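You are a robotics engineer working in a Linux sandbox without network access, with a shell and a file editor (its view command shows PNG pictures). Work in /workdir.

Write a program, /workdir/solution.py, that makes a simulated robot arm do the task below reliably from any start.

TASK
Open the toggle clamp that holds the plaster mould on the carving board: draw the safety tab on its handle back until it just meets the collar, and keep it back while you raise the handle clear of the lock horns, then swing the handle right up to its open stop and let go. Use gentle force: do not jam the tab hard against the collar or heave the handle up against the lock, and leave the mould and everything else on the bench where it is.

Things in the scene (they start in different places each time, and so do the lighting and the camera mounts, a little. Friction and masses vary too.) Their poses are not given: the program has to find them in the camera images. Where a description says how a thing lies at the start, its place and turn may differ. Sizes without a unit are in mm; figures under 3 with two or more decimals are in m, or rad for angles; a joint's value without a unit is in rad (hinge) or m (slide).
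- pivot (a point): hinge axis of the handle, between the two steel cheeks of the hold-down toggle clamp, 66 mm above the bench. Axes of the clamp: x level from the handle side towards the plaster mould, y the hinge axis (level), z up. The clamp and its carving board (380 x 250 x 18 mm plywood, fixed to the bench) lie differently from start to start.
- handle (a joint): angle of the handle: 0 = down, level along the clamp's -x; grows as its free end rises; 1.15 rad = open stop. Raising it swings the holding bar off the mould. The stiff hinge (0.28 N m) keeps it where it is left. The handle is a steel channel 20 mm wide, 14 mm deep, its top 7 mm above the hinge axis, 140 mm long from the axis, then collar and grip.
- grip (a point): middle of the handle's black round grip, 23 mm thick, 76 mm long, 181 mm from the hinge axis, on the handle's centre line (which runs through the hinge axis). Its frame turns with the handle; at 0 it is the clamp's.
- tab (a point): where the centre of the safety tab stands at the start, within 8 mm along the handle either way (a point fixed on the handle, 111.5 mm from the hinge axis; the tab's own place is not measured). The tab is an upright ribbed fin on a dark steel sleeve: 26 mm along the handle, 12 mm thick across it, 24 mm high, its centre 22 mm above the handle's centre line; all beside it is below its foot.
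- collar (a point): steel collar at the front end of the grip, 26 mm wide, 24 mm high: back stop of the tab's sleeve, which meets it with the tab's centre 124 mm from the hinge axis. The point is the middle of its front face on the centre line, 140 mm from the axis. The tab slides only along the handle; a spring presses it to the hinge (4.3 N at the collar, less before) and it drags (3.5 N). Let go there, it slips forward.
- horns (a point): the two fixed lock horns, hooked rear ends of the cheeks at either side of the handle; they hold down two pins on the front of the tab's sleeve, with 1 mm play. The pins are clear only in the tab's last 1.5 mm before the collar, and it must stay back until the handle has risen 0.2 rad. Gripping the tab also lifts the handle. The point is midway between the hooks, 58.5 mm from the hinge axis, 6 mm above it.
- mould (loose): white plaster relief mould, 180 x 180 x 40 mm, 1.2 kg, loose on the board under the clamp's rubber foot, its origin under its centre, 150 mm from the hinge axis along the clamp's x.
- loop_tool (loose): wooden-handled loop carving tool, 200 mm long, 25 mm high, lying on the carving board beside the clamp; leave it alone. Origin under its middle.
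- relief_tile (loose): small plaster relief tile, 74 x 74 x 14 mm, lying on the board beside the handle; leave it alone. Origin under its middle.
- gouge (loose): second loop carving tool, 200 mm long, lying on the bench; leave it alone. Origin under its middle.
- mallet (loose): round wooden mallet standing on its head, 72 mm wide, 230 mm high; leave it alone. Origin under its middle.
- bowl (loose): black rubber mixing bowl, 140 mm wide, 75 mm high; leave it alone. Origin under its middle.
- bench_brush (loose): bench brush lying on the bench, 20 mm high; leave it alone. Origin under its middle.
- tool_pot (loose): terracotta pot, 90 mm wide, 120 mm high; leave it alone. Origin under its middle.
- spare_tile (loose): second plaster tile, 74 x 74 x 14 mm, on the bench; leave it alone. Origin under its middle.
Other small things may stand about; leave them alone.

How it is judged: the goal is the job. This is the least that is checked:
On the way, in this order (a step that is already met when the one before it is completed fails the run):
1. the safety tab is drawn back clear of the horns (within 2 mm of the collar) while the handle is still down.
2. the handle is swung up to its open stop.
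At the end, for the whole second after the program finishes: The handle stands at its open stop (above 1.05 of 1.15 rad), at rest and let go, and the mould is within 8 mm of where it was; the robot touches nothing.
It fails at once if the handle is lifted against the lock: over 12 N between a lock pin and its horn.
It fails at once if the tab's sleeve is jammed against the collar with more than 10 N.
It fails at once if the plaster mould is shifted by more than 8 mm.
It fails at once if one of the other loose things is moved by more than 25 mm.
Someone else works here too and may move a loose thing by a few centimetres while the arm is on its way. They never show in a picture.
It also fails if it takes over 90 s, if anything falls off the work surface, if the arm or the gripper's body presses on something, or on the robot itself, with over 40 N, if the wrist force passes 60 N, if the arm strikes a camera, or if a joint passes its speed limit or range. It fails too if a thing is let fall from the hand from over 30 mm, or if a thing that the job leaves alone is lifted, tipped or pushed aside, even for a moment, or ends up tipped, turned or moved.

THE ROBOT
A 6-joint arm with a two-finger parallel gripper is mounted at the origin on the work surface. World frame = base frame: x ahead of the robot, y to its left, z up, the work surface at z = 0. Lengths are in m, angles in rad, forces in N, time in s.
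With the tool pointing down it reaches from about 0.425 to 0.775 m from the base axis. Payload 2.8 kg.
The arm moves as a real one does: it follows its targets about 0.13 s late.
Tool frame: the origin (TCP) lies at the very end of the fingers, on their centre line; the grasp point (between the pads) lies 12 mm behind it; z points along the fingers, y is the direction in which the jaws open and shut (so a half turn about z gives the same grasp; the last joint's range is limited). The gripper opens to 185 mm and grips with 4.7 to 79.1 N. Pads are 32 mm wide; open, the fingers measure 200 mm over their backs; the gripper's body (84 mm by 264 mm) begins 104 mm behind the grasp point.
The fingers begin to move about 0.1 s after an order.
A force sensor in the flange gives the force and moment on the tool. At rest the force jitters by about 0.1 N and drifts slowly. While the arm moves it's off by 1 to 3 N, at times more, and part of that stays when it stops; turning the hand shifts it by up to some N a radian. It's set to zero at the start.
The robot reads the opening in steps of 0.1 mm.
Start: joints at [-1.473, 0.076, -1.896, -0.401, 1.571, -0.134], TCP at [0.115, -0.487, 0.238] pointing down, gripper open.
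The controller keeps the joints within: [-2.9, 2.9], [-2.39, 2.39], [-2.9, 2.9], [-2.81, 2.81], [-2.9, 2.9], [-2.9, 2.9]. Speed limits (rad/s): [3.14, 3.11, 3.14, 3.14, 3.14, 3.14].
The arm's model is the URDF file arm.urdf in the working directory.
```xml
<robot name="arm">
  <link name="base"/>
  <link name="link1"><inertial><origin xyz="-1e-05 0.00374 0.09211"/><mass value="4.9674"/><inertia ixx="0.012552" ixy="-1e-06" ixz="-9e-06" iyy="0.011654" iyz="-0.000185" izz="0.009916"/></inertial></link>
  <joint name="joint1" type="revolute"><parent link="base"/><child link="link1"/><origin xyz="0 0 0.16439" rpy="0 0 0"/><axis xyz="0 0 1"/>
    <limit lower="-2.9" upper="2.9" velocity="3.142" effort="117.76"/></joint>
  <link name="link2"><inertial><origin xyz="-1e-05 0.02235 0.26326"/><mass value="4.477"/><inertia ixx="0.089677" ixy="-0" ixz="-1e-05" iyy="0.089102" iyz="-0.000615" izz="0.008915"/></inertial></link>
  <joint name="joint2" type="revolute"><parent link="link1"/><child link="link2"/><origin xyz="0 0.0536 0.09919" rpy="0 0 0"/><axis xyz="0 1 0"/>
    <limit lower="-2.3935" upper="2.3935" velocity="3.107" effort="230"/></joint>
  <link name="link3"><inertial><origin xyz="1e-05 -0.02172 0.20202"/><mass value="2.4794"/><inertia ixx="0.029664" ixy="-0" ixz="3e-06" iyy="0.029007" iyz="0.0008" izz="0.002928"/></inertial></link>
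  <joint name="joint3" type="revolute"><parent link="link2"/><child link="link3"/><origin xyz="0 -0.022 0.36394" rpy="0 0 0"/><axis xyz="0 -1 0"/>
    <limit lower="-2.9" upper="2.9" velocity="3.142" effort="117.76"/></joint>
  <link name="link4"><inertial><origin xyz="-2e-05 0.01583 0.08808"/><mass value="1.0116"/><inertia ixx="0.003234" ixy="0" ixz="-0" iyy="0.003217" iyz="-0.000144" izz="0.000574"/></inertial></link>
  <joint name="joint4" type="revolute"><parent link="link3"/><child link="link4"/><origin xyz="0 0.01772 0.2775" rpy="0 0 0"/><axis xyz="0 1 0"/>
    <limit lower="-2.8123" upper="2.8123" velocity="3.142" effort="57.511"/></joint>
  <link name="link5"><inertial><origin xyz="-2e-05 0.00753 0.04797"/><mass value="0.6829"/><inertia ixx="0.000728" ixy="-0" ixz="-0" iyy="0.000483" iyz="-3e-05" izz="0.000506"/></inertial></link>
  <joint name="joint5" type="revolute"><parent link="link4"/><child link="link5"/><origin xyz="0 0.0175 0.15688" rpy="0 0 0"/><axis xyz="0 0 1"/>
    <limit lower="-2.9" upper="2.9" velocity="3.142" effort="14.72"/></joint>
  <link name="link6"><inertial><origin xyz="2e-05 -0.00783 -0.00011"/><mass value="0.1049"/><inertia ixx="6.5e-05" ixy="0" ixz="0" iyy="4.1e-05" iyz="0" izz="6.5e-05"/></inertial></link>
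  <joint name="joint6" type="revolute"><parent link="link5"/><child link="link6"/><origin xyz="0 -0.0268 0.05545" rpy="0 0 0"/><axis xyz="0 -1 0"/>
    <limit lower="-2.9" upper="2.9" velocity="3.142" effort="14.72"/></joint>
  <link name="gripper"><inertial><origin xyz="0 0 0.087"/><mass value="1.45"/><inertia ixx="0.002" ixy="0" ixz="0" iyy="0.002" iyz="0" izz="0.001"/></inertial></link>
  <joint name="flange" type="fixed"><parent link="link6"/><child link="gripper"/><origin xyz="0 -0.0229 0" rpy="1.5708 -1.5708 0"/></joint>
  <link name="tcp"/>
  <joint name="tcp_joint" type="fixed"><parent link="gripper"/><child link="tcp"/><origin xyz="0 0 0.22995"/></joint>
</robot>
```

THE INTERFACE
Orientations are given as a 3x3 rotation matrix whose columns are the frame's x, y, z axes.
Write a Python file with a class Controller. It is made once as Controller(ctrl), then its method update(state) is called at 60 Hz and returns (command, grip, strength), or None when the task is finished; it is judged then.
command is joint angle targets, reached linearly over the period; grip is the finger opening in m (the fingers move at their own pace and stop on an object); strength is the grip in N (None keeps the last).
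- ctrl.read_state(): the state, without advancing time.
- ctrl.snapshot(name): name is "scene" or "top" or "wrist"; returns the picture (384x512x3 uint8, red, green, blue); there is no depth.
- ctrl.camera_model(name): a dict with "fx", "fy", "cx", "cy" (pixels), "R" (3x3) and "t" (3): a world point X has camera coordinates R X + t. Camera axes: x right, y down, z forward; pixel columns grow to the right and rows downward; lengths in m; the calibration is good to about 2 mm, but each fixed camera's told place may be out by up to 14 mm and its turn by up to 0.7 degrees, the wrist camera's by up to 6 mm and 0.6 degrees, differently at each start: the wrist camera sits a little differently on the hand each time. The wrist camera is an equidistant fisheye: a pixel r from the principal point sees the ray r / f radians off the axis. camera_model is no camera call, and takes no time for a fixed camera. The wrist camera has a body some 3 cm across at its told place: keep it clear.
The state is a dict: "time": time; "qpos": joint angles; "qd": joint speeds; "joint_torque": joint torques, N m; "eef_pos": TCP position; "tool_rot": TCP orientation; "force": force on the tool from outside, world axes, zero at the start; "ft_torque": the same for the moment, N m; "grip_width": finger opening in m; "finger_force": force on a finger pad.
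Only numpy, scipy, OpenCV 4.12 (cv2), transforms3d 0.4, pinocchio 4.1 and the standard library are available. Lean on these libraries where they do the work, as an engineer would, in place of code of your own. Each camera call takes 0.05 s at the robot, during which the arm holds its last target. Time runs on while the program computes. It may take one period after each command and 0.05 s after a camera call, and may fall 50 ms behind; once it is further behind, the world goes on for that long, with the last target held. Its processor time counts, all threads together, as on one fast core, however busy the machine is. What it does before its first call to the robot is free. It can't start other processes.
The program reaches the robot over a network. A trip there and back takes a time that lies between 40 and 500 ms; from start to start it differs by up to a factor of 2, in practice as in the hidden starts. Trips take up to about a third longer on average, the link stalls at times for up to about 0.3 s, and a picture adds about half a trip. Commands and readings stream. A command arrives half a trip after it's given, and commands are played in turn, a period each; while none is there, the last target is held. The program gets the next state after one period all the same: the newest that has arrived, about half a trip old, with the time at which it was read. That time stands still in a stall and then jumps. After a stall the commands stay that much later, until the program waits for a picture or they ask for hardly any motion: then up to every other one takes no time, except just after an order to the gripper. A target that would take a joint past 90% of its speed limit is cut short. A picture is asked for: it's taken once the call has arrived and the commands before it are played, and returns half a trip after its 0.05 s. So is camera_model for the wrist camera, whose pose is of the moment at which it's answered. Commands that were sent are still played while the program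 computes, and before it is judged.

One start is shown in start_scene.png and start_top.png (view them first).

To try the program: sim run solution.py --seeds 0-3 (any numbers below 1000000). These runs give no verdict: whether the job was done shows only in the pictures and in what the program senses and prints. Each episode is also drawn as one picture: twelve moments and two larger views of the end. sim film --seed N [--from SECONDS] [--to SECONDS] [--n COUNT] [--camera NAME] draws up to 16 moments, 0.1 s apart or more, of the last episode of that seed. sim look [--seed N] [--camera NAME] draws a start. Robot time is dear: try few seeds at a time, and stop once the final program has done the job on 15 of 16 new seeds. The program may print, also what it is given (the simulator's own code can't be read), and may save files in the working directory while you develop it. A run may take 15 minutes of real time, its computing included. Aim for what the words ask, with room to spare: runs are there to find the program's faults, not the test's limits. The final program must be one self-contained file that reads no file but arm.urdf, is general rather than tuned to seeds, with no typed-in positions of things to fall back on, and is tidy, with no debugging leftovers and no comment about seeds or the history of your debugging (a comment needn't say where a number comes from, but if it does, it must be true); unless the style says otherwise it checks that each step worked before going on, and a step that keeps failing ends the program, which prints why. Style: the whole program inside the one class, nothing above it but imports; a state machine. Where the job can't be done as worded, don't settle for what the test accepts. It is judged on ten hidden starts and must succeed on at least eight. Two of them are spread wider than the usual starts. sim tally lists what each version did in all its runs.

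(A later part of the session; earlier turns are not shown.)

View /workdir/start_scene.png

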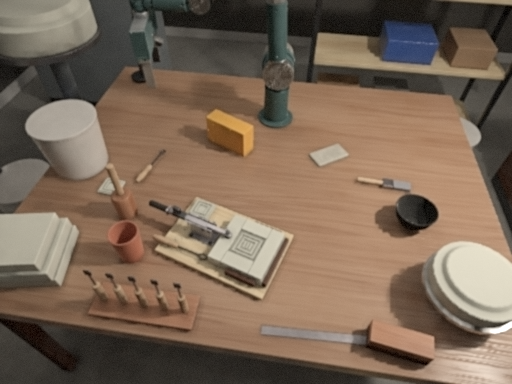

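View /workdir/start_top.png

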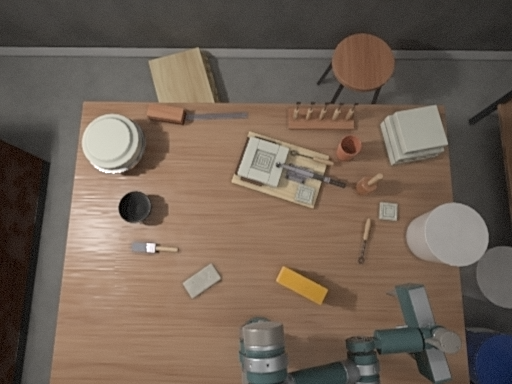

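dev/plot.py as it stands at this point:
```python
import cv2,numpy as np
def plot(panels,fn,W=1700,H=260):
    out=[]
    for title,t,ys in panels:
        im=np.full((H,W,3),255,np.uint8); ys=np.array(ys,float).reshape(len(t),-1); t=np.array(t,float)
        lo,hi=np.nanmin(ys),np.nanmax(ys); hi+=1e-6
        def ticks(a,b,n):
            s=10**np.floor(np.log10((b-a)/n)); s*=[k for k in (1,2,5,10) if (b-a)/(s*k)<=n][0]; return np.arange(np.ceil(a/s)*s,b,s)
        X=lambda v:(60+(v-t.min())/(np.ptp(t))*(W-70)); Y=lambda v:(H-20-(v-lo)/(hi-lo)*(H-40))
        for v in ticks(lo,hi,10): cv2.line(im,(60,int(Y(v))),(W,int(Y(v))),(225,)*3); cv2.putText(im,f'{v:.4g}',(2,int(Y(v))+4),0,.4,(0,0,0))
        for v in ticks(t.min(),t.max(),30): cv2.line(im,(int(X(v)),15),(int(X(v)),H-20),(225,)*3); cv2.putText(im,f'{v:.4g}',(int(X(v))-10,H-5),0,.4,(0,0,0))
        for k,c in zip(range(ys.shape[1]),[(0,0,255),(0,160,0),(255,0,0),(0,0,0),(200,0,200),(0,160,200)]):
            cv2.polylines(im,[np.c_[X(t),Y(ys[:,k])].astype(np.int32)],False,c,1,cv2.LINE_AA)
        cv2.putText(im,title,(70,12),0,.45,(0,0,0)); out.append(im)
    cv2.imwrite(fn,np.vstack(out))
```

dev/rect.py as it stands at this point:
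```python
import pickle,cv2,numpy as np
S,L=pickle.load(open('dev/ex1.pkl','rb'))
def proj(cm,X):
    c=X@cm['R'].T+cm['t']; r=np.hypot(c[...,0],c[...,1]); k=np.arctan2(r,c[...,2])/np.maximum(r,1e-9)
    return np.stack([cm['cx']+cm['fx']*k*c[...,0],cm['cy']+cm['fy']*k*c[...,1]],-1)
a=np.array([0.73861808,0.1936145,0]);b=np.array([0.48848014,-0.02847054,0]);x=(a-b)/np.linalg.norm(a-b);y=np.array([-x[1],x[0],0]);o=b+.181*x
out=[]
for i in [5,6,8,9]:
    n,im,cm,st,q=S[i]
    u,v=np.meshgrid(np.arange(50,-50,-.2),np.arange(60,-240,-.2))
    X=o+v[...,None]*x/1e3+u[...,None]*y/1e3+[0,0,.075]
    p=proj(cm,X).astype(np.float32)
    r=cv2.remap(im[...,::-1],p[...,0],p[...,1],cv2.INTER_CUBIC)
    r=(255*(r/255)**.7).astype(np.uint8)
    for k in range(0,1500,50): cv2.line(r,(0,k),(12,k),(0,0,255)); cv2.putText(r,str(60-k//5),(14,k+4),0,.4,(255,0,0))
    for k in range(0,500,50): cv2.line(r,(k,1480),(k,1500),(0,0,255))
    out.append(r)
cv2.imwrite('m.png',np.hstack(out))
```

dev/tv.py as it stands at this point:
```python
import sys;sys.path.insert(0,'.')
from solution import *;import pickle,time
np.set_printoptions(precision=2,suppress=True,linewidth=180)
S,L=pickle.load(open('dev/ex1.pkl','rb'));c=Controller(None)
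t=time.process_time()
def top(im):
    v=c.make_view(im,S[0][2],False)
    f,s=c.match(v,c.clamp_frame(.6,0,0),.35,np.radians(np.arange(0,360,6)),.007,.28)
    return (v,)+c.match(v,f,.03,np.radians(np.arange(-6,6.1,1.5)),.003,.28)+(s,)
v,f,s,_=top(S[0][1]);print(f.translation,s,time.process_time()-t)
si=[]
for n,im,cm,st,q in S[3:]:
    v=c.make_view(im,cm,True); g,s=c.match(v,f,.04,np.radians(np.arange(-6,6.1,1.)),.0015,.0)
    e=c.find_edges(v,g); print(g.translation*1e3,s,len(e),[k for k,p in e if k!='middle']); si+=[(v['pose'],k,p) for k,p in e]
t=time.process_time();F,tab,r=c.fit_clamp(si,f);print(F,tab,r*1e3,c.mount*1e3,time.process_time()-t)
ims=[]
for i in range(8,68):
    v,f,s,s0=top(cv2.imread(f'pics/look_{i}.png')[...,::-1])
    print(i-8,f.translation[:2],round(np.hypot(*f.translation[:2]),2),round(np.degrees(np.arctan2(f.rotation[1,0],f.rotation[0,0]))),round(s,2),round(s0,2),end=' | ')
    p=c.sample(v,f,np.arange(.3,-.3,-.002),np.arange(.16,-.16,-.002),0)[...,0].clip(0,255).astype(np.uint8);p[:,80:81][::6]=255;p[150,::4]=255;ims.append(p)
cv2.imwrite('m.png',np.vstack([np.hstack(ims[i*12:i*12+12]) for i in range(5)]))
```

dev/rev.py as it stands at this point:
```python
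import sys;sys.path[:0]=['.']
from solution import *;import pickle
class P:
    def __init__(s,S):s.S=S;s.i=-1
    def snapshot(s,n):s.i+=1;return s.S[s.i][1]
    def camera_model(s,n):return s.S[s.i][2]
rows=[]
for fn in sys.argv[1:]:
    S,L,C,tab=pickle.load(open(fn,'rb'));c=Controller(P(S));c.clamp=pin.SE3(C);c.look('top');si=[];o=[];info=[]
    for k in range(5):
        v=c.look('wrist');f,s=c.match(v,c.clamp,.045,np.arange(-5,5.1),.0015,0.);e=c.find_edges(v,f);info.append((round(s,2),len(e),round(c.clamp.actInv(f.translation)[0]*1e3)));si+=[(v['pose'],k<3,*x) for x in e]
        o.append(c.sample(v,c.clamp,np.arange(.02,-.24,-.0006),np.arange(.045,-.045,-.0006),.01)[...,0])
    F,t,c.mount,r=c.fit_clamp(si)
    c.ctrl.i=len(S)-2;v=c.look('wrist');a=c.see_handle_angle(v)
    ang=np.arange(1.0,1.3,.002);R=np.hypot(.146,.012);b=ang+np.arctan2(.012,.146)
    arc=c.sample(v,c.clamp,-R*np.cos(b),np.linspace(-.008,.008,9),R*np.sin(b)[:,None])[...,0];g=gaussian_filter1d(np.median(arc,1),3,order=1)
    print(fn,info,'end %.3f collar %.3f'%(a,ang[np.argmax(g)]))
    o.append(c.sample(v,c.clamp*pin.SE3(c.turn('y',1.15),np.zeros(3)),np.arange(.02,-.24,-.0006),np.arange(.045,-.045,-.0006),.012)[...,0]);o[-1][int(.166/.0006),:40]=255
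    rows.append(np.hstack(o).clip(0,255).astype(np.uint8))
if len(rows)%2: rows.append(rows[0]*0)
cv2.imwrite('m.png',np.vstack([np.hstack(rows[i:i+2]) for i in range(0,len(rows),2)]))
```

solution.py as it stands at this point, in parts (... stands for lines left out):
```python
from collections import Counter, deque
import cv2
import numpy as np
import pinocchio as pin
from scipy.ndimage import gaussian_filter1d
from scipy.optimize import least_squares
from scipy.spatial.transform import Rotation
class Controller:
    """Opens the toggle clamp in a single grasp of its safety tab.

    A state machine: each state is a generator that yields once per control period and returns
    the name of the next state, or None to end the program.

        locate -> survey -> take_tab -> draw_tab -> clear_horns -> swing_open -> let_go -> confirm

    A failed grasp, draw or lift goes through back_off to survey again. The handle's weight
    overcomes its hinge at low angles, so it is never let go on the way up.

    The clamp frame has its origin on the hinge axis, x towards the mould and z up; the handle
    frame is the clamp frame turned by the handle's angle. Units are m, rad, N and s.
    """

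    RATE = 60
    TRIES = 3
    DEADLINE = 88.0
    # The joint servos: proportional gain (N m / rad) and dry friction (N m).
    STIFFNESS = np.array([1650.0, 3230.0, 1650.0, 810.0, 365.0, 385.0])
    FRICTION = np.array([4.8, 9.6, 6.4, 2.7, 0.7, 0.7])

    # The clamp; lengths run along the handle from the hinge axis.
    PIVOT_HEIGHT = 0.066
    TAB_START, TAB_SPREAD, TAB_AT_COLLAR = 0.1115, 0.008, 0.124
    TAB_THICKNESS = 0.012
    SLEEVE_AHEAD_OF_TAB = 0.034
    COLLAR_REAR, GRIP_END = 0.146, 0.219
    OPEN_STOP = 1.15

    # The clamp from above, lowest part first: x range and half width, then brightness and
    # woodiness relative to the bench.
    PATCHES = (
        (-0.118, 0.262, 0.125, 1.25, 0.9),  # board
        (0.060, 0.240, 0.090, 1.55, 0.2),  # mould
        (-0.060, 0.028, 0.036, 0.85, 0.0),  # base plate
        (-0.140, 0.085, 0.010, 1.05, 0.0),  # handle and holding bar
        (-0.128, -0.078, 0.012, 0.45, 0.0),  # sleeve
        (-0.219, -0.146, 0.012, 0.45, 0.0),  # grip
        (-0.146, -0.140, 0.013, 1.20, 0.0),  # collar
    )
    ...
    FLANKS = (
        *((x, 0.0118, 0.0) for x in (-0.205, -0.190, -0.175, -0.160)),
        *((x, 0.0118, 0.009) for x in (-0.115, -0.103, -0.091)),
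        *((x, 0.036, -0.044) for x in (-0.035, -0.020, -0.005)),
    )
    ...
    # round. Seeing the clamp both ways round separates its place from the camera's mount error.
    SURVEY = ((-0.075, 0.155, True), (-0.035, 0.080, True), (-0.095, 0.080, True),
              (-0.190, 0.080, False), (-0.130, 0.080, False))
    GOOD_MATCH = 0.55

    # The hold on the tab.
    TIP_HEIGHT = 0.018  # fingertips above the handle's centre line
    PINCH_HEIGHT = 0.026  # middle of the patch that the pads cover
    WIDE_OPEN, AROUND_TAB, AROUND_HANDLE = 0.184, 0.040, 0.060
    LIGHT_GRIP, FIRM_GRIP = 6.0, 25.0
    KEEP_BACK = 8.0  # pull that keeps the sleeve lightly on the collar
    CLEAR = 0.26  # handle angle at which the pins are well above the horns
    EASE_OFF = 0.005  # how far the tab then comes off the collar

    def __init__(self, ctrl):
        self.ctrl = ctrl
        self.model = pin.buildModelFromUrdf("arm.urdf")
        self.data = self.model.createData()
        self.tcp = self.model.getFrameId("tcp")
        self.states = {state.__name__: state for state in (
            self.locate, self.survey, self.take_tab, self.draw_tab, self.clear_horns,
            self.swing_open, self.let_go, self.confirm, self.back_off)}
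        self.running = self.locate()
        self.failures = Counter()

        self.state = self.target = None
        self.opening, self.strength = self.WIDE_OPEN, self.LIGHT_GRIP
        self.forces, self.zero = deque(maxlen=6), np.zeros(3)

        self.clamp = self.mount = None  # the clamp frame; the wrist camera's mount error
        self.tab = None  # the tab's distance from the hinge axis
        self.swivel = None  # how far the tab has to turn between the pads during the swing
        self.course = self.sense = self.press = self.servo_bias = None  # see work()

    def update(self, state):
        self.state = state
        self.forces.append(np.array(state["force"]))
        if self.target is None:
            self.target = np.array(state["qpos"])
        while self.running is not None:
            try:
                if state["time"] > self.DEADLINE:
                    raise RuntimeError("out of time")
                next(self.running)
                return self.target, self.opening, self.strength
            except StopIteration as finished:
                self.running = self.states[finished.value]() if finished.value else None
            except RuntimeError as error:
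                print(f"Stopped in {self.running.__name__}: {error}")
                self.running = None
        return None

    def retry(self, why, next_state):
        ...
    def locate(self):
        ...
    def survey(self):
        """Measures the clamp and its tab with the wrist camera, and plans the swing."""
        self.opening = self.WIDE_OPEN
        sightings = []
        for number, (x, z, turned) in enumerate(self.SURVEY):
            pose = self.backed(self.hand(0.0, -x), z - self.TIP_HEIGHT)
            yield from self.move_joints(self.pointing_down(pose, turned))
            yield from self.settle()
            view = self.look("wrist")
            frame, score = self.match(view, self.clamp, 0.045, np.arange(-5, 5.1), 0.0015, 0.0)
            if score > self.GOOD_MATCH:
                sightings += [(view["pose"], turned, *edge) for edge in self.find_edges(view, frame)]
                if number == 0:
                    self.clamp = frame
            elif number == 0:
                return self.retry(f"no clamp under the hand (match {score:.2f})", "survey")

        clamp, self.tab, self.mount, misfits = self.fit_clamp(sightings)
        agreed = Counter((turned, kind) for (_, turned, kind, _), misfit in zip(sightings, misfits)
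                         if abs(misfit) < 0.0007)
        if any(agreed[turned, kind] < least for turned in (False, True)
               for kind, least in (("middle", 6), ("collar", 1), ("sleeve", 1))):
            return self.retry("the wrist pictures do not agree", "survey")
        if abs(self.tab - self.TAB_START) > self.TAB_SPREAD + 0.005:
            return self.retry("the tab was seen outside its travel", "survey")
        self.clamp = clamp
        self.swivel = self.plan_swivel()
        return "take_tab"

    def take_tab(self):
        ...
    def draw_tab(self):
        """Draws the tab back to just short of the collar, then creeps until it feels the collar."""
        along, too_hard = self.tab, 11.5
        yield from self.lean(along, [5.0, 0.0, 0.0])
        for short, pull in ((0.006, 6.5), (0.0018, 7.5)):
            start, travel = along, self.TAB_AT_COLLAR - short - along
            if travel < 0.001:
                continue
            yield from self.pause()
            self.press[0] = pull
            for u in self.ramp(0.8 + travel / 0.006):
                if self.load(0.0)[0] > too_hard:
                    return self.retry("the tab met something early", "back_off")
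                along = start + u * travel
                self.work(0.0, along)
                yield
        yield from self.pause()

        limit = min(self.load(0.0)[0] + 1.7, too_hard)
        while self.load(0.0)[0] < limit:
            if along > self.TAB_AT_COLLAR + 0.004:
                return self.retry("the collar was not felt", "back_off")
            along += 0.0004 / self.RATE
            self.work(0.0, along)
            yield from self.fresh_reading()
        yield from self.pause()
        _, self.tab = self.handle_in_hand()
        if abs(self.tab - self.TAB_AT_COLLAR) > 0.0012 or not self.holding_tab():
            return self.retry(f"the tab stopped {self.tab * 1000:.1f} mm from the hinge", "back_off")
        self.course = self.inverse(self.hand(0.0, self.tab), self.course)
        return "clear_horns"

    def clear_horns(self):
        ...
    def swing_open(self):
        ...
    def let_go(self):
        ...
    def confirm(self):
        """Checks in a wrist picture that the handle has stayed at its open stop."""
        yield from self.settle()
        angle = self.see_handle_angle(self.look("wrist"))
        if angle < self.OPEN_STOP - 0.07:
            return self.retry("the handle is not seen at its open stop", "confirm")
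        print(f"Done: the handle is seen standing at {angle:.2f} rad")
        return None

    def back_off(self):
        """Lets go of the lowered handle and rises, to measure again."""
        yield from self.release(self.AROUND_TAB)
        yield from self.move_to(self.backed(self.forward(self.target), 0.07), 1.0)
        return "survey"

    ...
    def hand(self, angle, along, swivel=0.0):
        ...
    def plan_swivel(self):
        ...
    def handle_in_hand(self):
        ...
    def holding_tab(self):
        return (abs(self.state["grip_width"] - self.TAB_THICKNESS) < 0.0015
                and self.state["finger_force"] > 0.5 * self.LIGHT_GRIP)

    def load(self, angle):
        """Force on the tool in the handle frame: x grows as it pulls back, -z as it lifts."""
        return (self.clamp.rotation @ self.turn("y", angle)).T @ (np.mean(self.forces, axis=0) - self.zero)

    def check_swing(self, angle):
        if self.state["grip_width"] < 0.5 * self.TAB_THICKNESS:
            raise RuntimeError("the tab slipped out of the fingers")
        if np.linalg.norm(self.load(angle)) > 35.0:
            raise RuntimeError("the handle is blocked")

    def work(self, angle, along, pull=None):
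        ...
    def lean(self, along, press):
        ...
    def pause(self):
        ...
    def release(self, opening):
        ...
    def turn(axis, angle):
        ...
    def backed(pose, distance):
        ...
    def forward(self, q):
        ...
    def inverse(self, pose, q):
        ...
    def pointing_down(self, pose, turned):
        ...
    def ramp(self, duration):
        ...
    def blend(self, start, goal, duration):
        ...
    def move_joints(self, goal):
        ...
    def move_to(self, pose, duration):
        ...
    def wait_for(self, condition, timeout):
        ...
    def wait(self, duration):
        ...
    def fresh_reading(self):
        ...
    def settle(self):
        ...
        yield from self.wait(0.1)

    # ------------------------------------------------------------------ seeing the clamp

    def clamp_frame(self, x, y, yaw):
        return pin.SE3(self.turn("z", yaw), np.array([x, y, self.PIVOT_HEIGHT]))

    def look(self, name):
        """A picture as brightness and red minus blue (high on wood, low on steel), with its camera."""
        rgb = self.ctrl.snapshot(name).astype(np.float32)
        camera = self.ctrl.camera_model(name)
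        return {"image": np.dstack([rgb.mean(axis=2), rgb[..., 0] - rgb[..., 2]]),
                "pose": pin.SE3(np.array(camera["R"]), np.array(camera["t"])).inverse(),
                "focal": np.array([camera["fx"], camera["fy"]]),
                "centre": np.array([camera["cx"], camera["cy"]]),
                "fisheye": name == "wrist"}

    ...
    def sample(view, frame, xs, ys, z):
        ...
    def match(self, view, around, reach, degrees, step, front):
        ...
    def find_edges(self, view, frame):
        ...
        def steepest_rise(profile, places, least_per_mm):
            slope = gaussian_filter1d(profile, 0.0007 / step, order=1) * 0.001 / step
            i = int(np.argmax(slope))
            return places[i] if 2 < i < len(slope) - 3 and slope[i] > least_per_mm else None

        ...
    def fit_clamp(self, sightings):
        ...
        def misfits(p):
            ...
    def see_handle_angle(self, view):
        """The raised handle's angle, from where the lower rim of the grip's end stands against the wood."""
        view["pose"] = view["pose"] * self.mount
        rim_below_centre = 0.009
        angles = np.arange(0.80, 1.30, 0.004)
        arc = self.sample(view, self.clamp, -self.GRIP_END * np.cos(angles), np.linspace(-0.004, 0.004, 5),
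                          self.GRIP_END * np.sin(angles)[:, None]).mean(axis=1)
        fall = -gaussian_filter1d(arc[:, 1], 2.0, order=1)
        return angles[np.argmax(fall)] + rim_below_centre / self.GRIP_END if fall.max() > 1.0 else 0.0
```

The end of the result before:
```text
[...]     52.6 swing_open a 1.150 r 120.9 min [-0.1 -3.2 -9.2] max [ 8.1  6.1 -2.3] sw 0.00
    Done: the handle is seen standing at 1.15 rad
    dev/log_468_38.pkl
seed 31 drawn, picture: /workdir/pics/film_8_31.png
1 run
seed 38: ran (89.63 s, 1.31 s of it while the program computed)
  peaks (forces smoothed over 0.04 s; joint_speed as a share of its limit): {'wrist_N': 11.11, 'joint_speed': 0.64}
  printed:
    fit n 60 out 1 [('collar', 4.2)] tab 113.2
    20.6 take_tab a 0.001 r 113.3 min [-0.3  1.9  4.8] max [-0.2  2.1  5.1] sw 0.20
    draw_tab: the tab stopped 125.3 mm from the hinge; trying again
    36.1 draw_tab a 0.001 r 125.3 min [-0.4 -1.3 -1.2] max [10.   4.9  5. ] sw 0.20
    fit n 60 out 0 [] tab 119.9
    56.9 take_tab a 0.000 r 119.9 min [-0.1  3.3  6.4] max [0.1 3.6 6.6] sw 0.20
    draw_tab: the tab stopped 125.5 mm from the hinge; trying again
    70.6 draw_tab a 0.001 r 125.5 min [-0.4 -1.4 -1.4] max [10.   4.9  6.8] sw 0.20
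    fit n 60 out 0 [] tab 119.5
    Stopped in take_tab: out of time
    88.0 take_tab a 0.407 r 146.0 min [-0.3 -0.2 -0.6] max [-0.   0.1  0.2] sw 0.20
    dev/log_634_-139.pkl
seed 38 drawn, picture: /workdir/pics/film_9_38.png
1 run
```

```bash
cd /workdir; cat > dev/prof.py <<'E'
import sys;sys.path[:0]=['.','dev']
from solution import *;import pickle
from plot import *
class P:
    def __init__(s,S):s.S=S;s.i=-1
    def snapshot(s,n):s.i+=1;return s.S[s.i][1]
    def camera_model(s,n):return s.S[s.i][2]
rows=[];PP=[]
for fn in sys.argv[1:]:
    S,L,C,tab=pickle.load(open(fn,'rb'));c=Controller(P(S));c.clamp=pin.SE3(C);c.look('top');si=[];V=[]
    for k in range(5):
        v=c.look('wrist');f,s=c.match(v,c.clamp,.045,np.arange(-5,5.1),.0015,0.);e=c.find_edges(v,f);si+=[(v['pose'],k<3,*x) for x in e];V.append(v)
    F,t,M,r=c.fit_clamp(si);print(fn,round(t*1e3,1),np.round(pin.log6(M).vector*1e3,1),[round(float(x)*1e3,1) for x,s in zip(r,si) if s[2]!='middle'])
    o=[];xs=np.arange(-.155,-.06,.0002);pr=[]
    for v in V:
        v['pose']=v['pose']*M
        p=c.sample(v,F,xs[::-1],np.arange(.018,-.018,-.0002),.011)[...,0];p=255*(p.clip(0,255)/255)**.7
        for x in (.146,.140,t+.016,t-.034):p[int((x-.06)/.0002),:25]=255
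        o.append(p)
    rows.append(np.hstack(o).astype(np.uint8))
if len(rows)%2: rows.append(rows[0]*0)
cv2.imwrite('m.png',np.vstack([np.hstack(rows[i:i+2]) for i in range(0,len(rows),2)]))
E
python3 dev/prof.py dev/log_623_182.pkl dev/log_621_149.pkl dev/log_719_-43.pkl dev/log_468_38.pkl dev/log_562_-93.pkl dev/log_634_-139.pkl
```

View /workdir/m.png

```text
dev/log_623_182.pkl 106.4 [ 2.6  3.2 -1.2 -5.6 -0.5 -2.4] [0.0, -0.0, 0.2, 0.2, -0.1, -0.2, 0.1, 0.2, -0.2, -0.1]
dev/log_621_149.pkl 108.6 [ 2.5  2.   1.1 -3.4 -0.4  0.7] [-0.0, 0.0, 0.0, 0.0, 0.0, -0.1, -0.1, 0.3, 0.0, -0.1]
dev/log_719_-43.pkl 109.5 [ 0.4  2.1  3.9  3.3 -2.1 -3.1] [0.2, 0.0, -0.6, 0.1, 0.0, -0.2, 0.2, -0.1, -0.3, 0.1]
dev/log_468_38.pkl 114.9 [-4.1  1.6  1.6 -4.7 -4.1 -6.2] [0.1, -0.3, 0.1, -0.0, -0.1, 0.1, -0.1, 0.2, -0.0, -0.0]
dev/log_562_-93.pkl 117.7 [-1.2 -2.8 -2.5  2.3 -0.2 -7.7] [0.0, -0.0, 0.1, -0.1, 0.0, -0.0, -0.0, 0.0, -0.2, 0.1]
dev/log_634_-139.pkl 113.1 [-2.5 -3.8  1.2 -2.5  5.9 -8.7] [0.1, -0.4, -0.1, 0.1, 0.1, -0.1, -0.3, 0.5, 4.3, -0.0]
```

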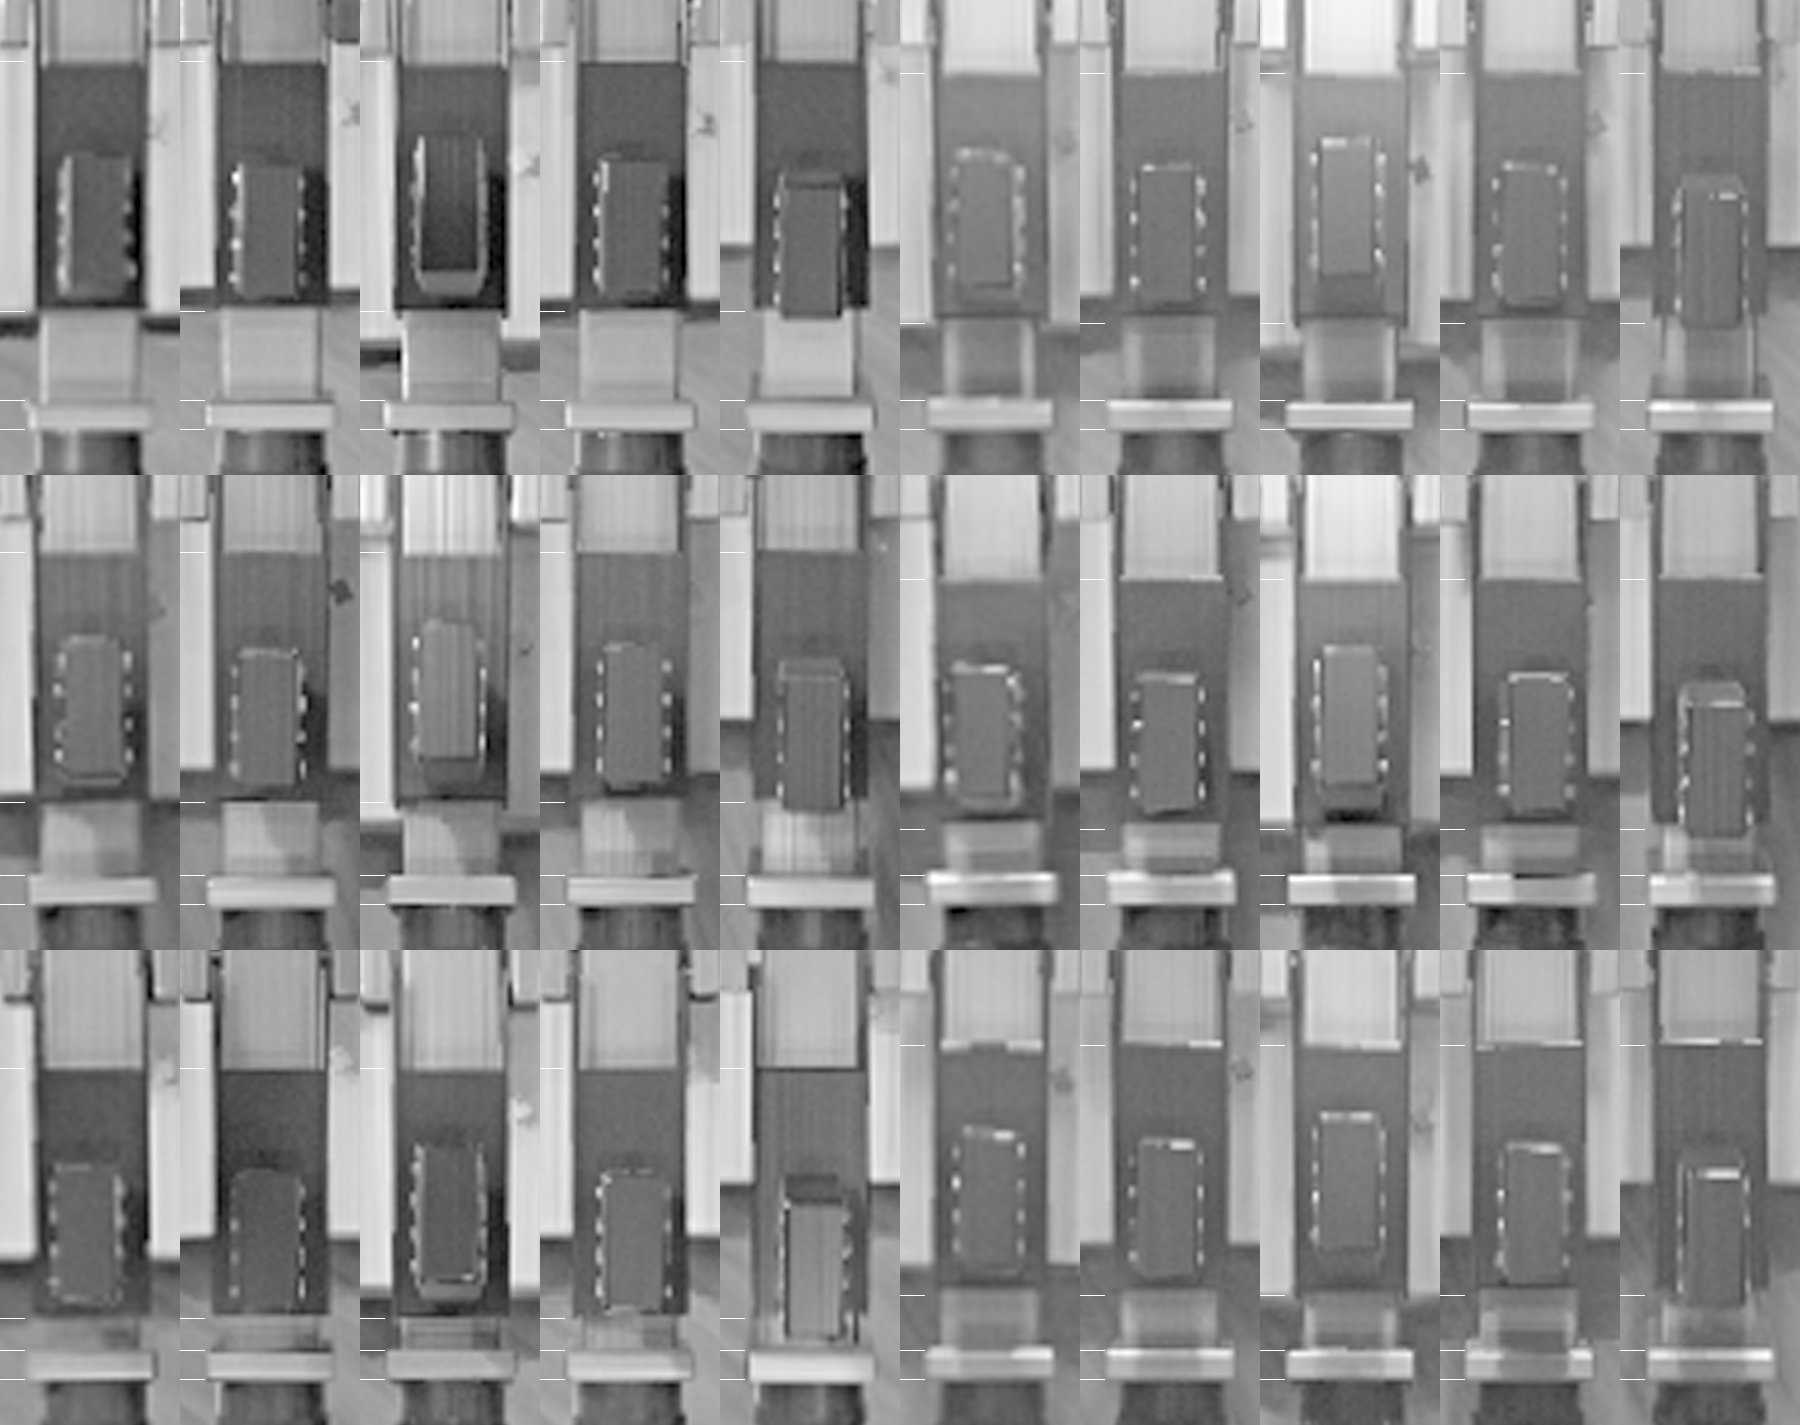

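```bash
cd /workdir; python3 - <<'E'
import sys;sys.path[:0]=['.','dev']
from plot import *;from solution import *;import pickle
P=[]
for fn in ['623_182','621_149','719_-43','468_38','634_-139']:
  S,L,C,tab=pickle.load(open(f'dev/log_{fn}.pkl','rb'));F=pin.SE3(C)
  i1=[i for i in range(len(L)-1) if L[i][2]=='draw_tab' and L[i+1][2]!='draw_tab'][0];L=L[i1-600:i1+90]
  f=np.array([F.rotation.T@(l[0]['force']-l[3]) for l in L])[:,0];m=-np.array([F.rotation.T@(l[0]['ft_torque']) for l in L])[:,1]/.22;m+=(f-m)[200:300].mean()
  r=-np.array([F.actInv(l[0]['eef_pos'])[0] for l in L])*1e3
  P.append((fn,[l[0]['time'] for l in L],np.clip(np.c_[np.convolve(f,np.ones(6)/6,'same'),m,r-115],5,13)))
plot(P,'m.png')
E
```

View /workdir/m.png

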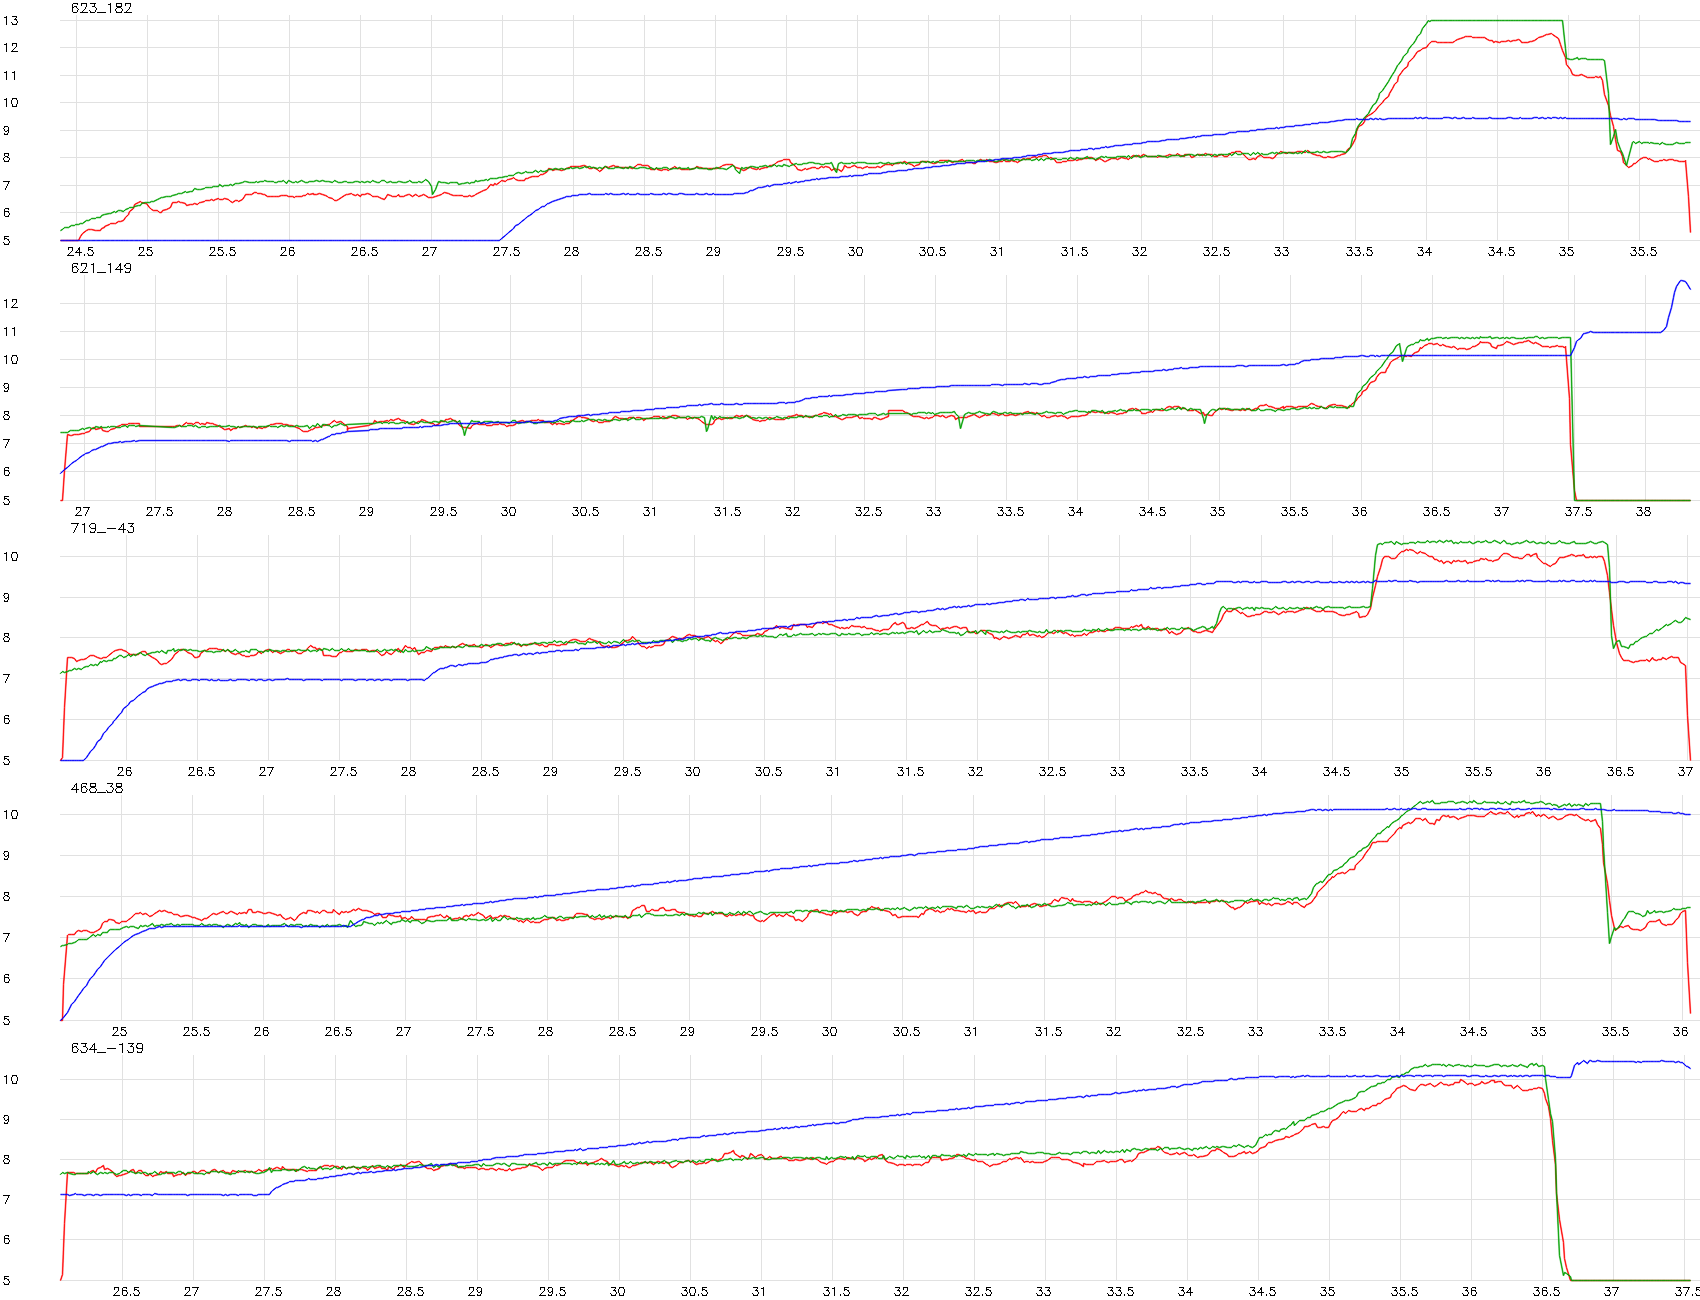

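```bash
cd /workdir; python3 - <<'E'
s=open('solution.py').read()
def R(a,b):
    global s
    assert s.count(a)==1,(a,s.count(a)); s=s.replace(a,b)
R("""        limit = min(self.load(0.0)[0] + 1.7, too_hard)
        while self.load(0.0)[0] < limit:
            if along > self.TAB_AT_COLLAR + 0.004:
                return self.retry("the collar was not felt", "back_off")
""","""        start, sliding = along, self.pull_readings()
        while (np.min(self.pull_readings() - sliding) < 1.0 + self.SPRING_RATE * (along - start)
               and self.load(0.0)[0] < too_hard):
            if along > self.TAB_AT_COLLAR + 0.005:
                return self.retry("the collar was not felt", "back_off")
""")
R("""        if abs(self.tab - self.TAB_AT_COLLAR) > 0.0012 or not self.holding_tab():
""","""        # A glint on the sleeve's edge makes the gap look shorter, so a late touch is the likelier.
        if not (-0.001 < self.tab - self.TAB_AT_COLLAR < 0.004 and self.holding_tab()):
""")
R("""    TAB_THICKNESS = 0.012
""","""    TAB_THICKNESS = 0.012
    SPRING_RATE = 220.0
""")
R("""    def check_swing(self""","""    def pull_readings(self):
        \"\"\"The pull on the tab, handle down, by the force and by the quieter moment at the flange.\"\"\"
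        moment = self.clamp.rotation[:, 1] @ np.mean(self.moments, axis=0)
        return np.array([self.load(0.0)[0], -moment / self.FLANGE_TO_PINCH])

    def check_swing(self""")
R("""    PINCH_HEIGHT = 0.026  # middle of the patch that the pads cover
""","""    PINCH_HEIGHT = 0.026  # middle of the patch that the pads cover
    FLANGE_TO_PINCH = 0.222
""")
R("self.forces, self.zero = deque(maxlen=6), np.zeros(3)","self.forces, self.moments, self.zero = deque(maxlen=6), deque(maxlen=6), np.zeros(3)")
R("""        self.forces.append(np.array(state["force"]))
""","""        self.forces.append(np.array(state["force"]))
        self.moments.append(np.array(state["ft_torque"]))
""")
R("""            slope = gaussian_filter1d(profile, 0.0007 / step, order=1) * 0.001 / step
            i = int(np.argmax(slope))
            return places[i] if 2 < i < len(slope) - 3 and slope[i] > least_per_mm else None
""","""            # A broad filter picks the edge from among thin glints and a fine one places it.
            broad, fine = (gaussian_filter1d(profile, sigma / step, order=1, mode="nearest") * 0.001 / step
                           for sigma in (0.0018, 0.0007))
            i = int(np.argmax(np.where(np.abs(places - places[np.argmax(broad)]) < 0.002, fine, -np.inf)))
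            return places[i] if 2 < i < len(fine) - 3 and fine[i] > least_per_mm else None
""")
R("""        if any(agreed[turned, kind] < least for turned in (False, True)
               for kind, least in (("middle", 6), ("collar", 1), ("sleeve", 1))):
""","""        if (min(agreed[False, "middle"], agreed[True, "middle"]) < 6
                or any(agreed[False, kind] + agreed[True, kind] < 3 for kind in ("collar", "sleeve"))):
""")
R('''        """Lets go of the lowered handle and rises, to measure again."""
        yield from self.release(self.AROUND_TAB)
        yield from self.move_to(self.backed(self.forward(self.target), 0.07), 1.0)
        return "survey"
''','''        """Lets go of the lowered handle and rises; after a missed grasp all is measured again."""
        yield from self.release(self.AROUND_HANDLE)
        yield from self.move_to(self.backed(self.hand(0.0, self.TAB_AT_COLLAR), 0.06), 1.0)
        return "survey" if self.failures["take_tab"] else "find_tab"

    def find_tab(self):
        """Sees where the tab has slipped to since it was let go."""
        yield from self.settle()
        edges = dict(self.find_edges(self.look("wrist", self.mount), self.clamp))
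        if "sleeve" not in edges:
            return self.retry("the sleeve is not seen", "survey")
        self.tab = self.SLEEVE_AHEAD_OF_TAB - self.clamp.actInv(edges["sleeve"])[0]
        return "take_tab"
''')
R("self.confirm, self.back_off)}","self.confirm, self.back_off, self.find_tab)}")
R("""    A failed grasp, draw or lift goes through back_off to survey again. The handle's weight
    overcomes its hinge at low angles, so it is never let go on the way up.""","""    A failed grasp, draw or lift is tried again by way of back_off and then survey or find_tab.
    The handle's weight overcomes its hinge at low angles, so it is not let go on the way up.""")
R("def look(self, name):","def look(self, name, mount=pin.SE3.Identity()):")
R('np.array(camera["t"])).inverse(),','np.array(camera["t"])).inverse() * mount,')
R('''        view["pose"] = view["pose"] * self.mount
''','')
R('self.see_handle_angle(self.look("wrist"))','self.see_handle_angle(self.look("wrist", self.mount))')
open('solution.py','w').write(s)
E
sed -i "s/v=c.look('wrist');a=c.see/v=c.look('wrist',c.mount);a=c.see/" dev/rev.py
python3 dev/prof.py dev/log_*.pkl
cat > dev/tv2.py <<'E'
import sys;sys.path[:0]=['.']
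from solution import *;import pickle
S,_=pickle.load(open('dev/ex1.pkl','rb'))
class P:
    def snapshot(s,n):return s.im
    def camera_model(s,n):return S[1][2]
p=P();c=Controller(p)
for i in range(1,7):
    p.im=cv2.imread(f'pics/look_{i}.png')[...,::-1];v=c.look('scene')
    r,_=c.match(v,c.clamp_frame(.6,0,0),.35,np.arange(0,360,6),.007,.28);f,s=c.match(v,r,.03,np.arange(-6,6.1,1.5),.003,.28)
    print(i-1,f.translation.round(3),round(np.degrees(np.arctan2(f.rotation[1,0],f.rotation[0,0]))),round(s,2))
E
python3 dev/tv2.py
```

```text
dev/log_468_38.pkl 114.9 [-4.1  1.6  1.6 -4.7 -4.1 -6.2] [0.1, -0.3, 0.1, -0.0, -0.1, 0.1, -0.1, 0.2, -0.0, -0.0]
dev/log_497_149.pkl 114.0 [ 4.1 -1.8 -0.2  2.   2.2  2.4] [0.1, -0.1, 0.1, -0.1, -0.0, -0.1, -0.1, 0.1, -0.1, 0.1]
dev/log_562_-93.pkl 117.7 [-1.2 -2.8 -2.5  2.3 -0.2 -7.7] [0.0, -0.0, 0.1, -0.1, 0.0, -0.0, -0.0, 0.0, -0.2, 0.1]
dev/log_619_91.pkl 115.9 [-3.  -2.6 -0.5  2.2  9.1  2.5] [-0.1, 0.1, 0.1, 0.1, -0.0, -0.1, 0.2, -0.0, -0.1, -0.0]
dev/log_621_149.pkl 108.6 [ 2.5  2.   1.1 -3.4 -0.4  0.7] [-0.0, 0.0, 0.0, 0.0, 0.0, -0.1, -0.1, 0.3, 0.0, -0.1]
dev/log_623_182.pkl 106.4 [ 2.6  3.2 -1.2 -5.6 -0.5 -2.4] [0.0, -0.0, 0.2, 0.2, -0.1, -0.2, 0.1, 0.2, -0.2, -0.1]
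dev/log_634_-139.pkl 113.1 [-2.5 -3.8  1.2 -2.3  5.9 -8.7] [0.1, -0.4, -0.0, 0.1, 0.1, -0.1, -0.2, 0.5, 0.0, 0.0]
dev/log_719_-43.pkl 109.5 [ 0.4  2.1  3.9  3.3 -2.1 -3.1] [0.2, 0.0, -0.6, 0.1, 0.0, -0.2, 0.2, -0.1, -0.3, 0.1]
0 [0.607 0.101 0.066] 40 0.74
1 [0.479 0.15  0.066] 75 0.75
2 [ 0.537 -0.068  0.066] 34 0.73
3 [ 0.6   -0.036  0.066] 57 0.73
4 [0.635 0.077 0.066] 36 0.72
5 [0.595 0.001 0.066] 44 0.73
```

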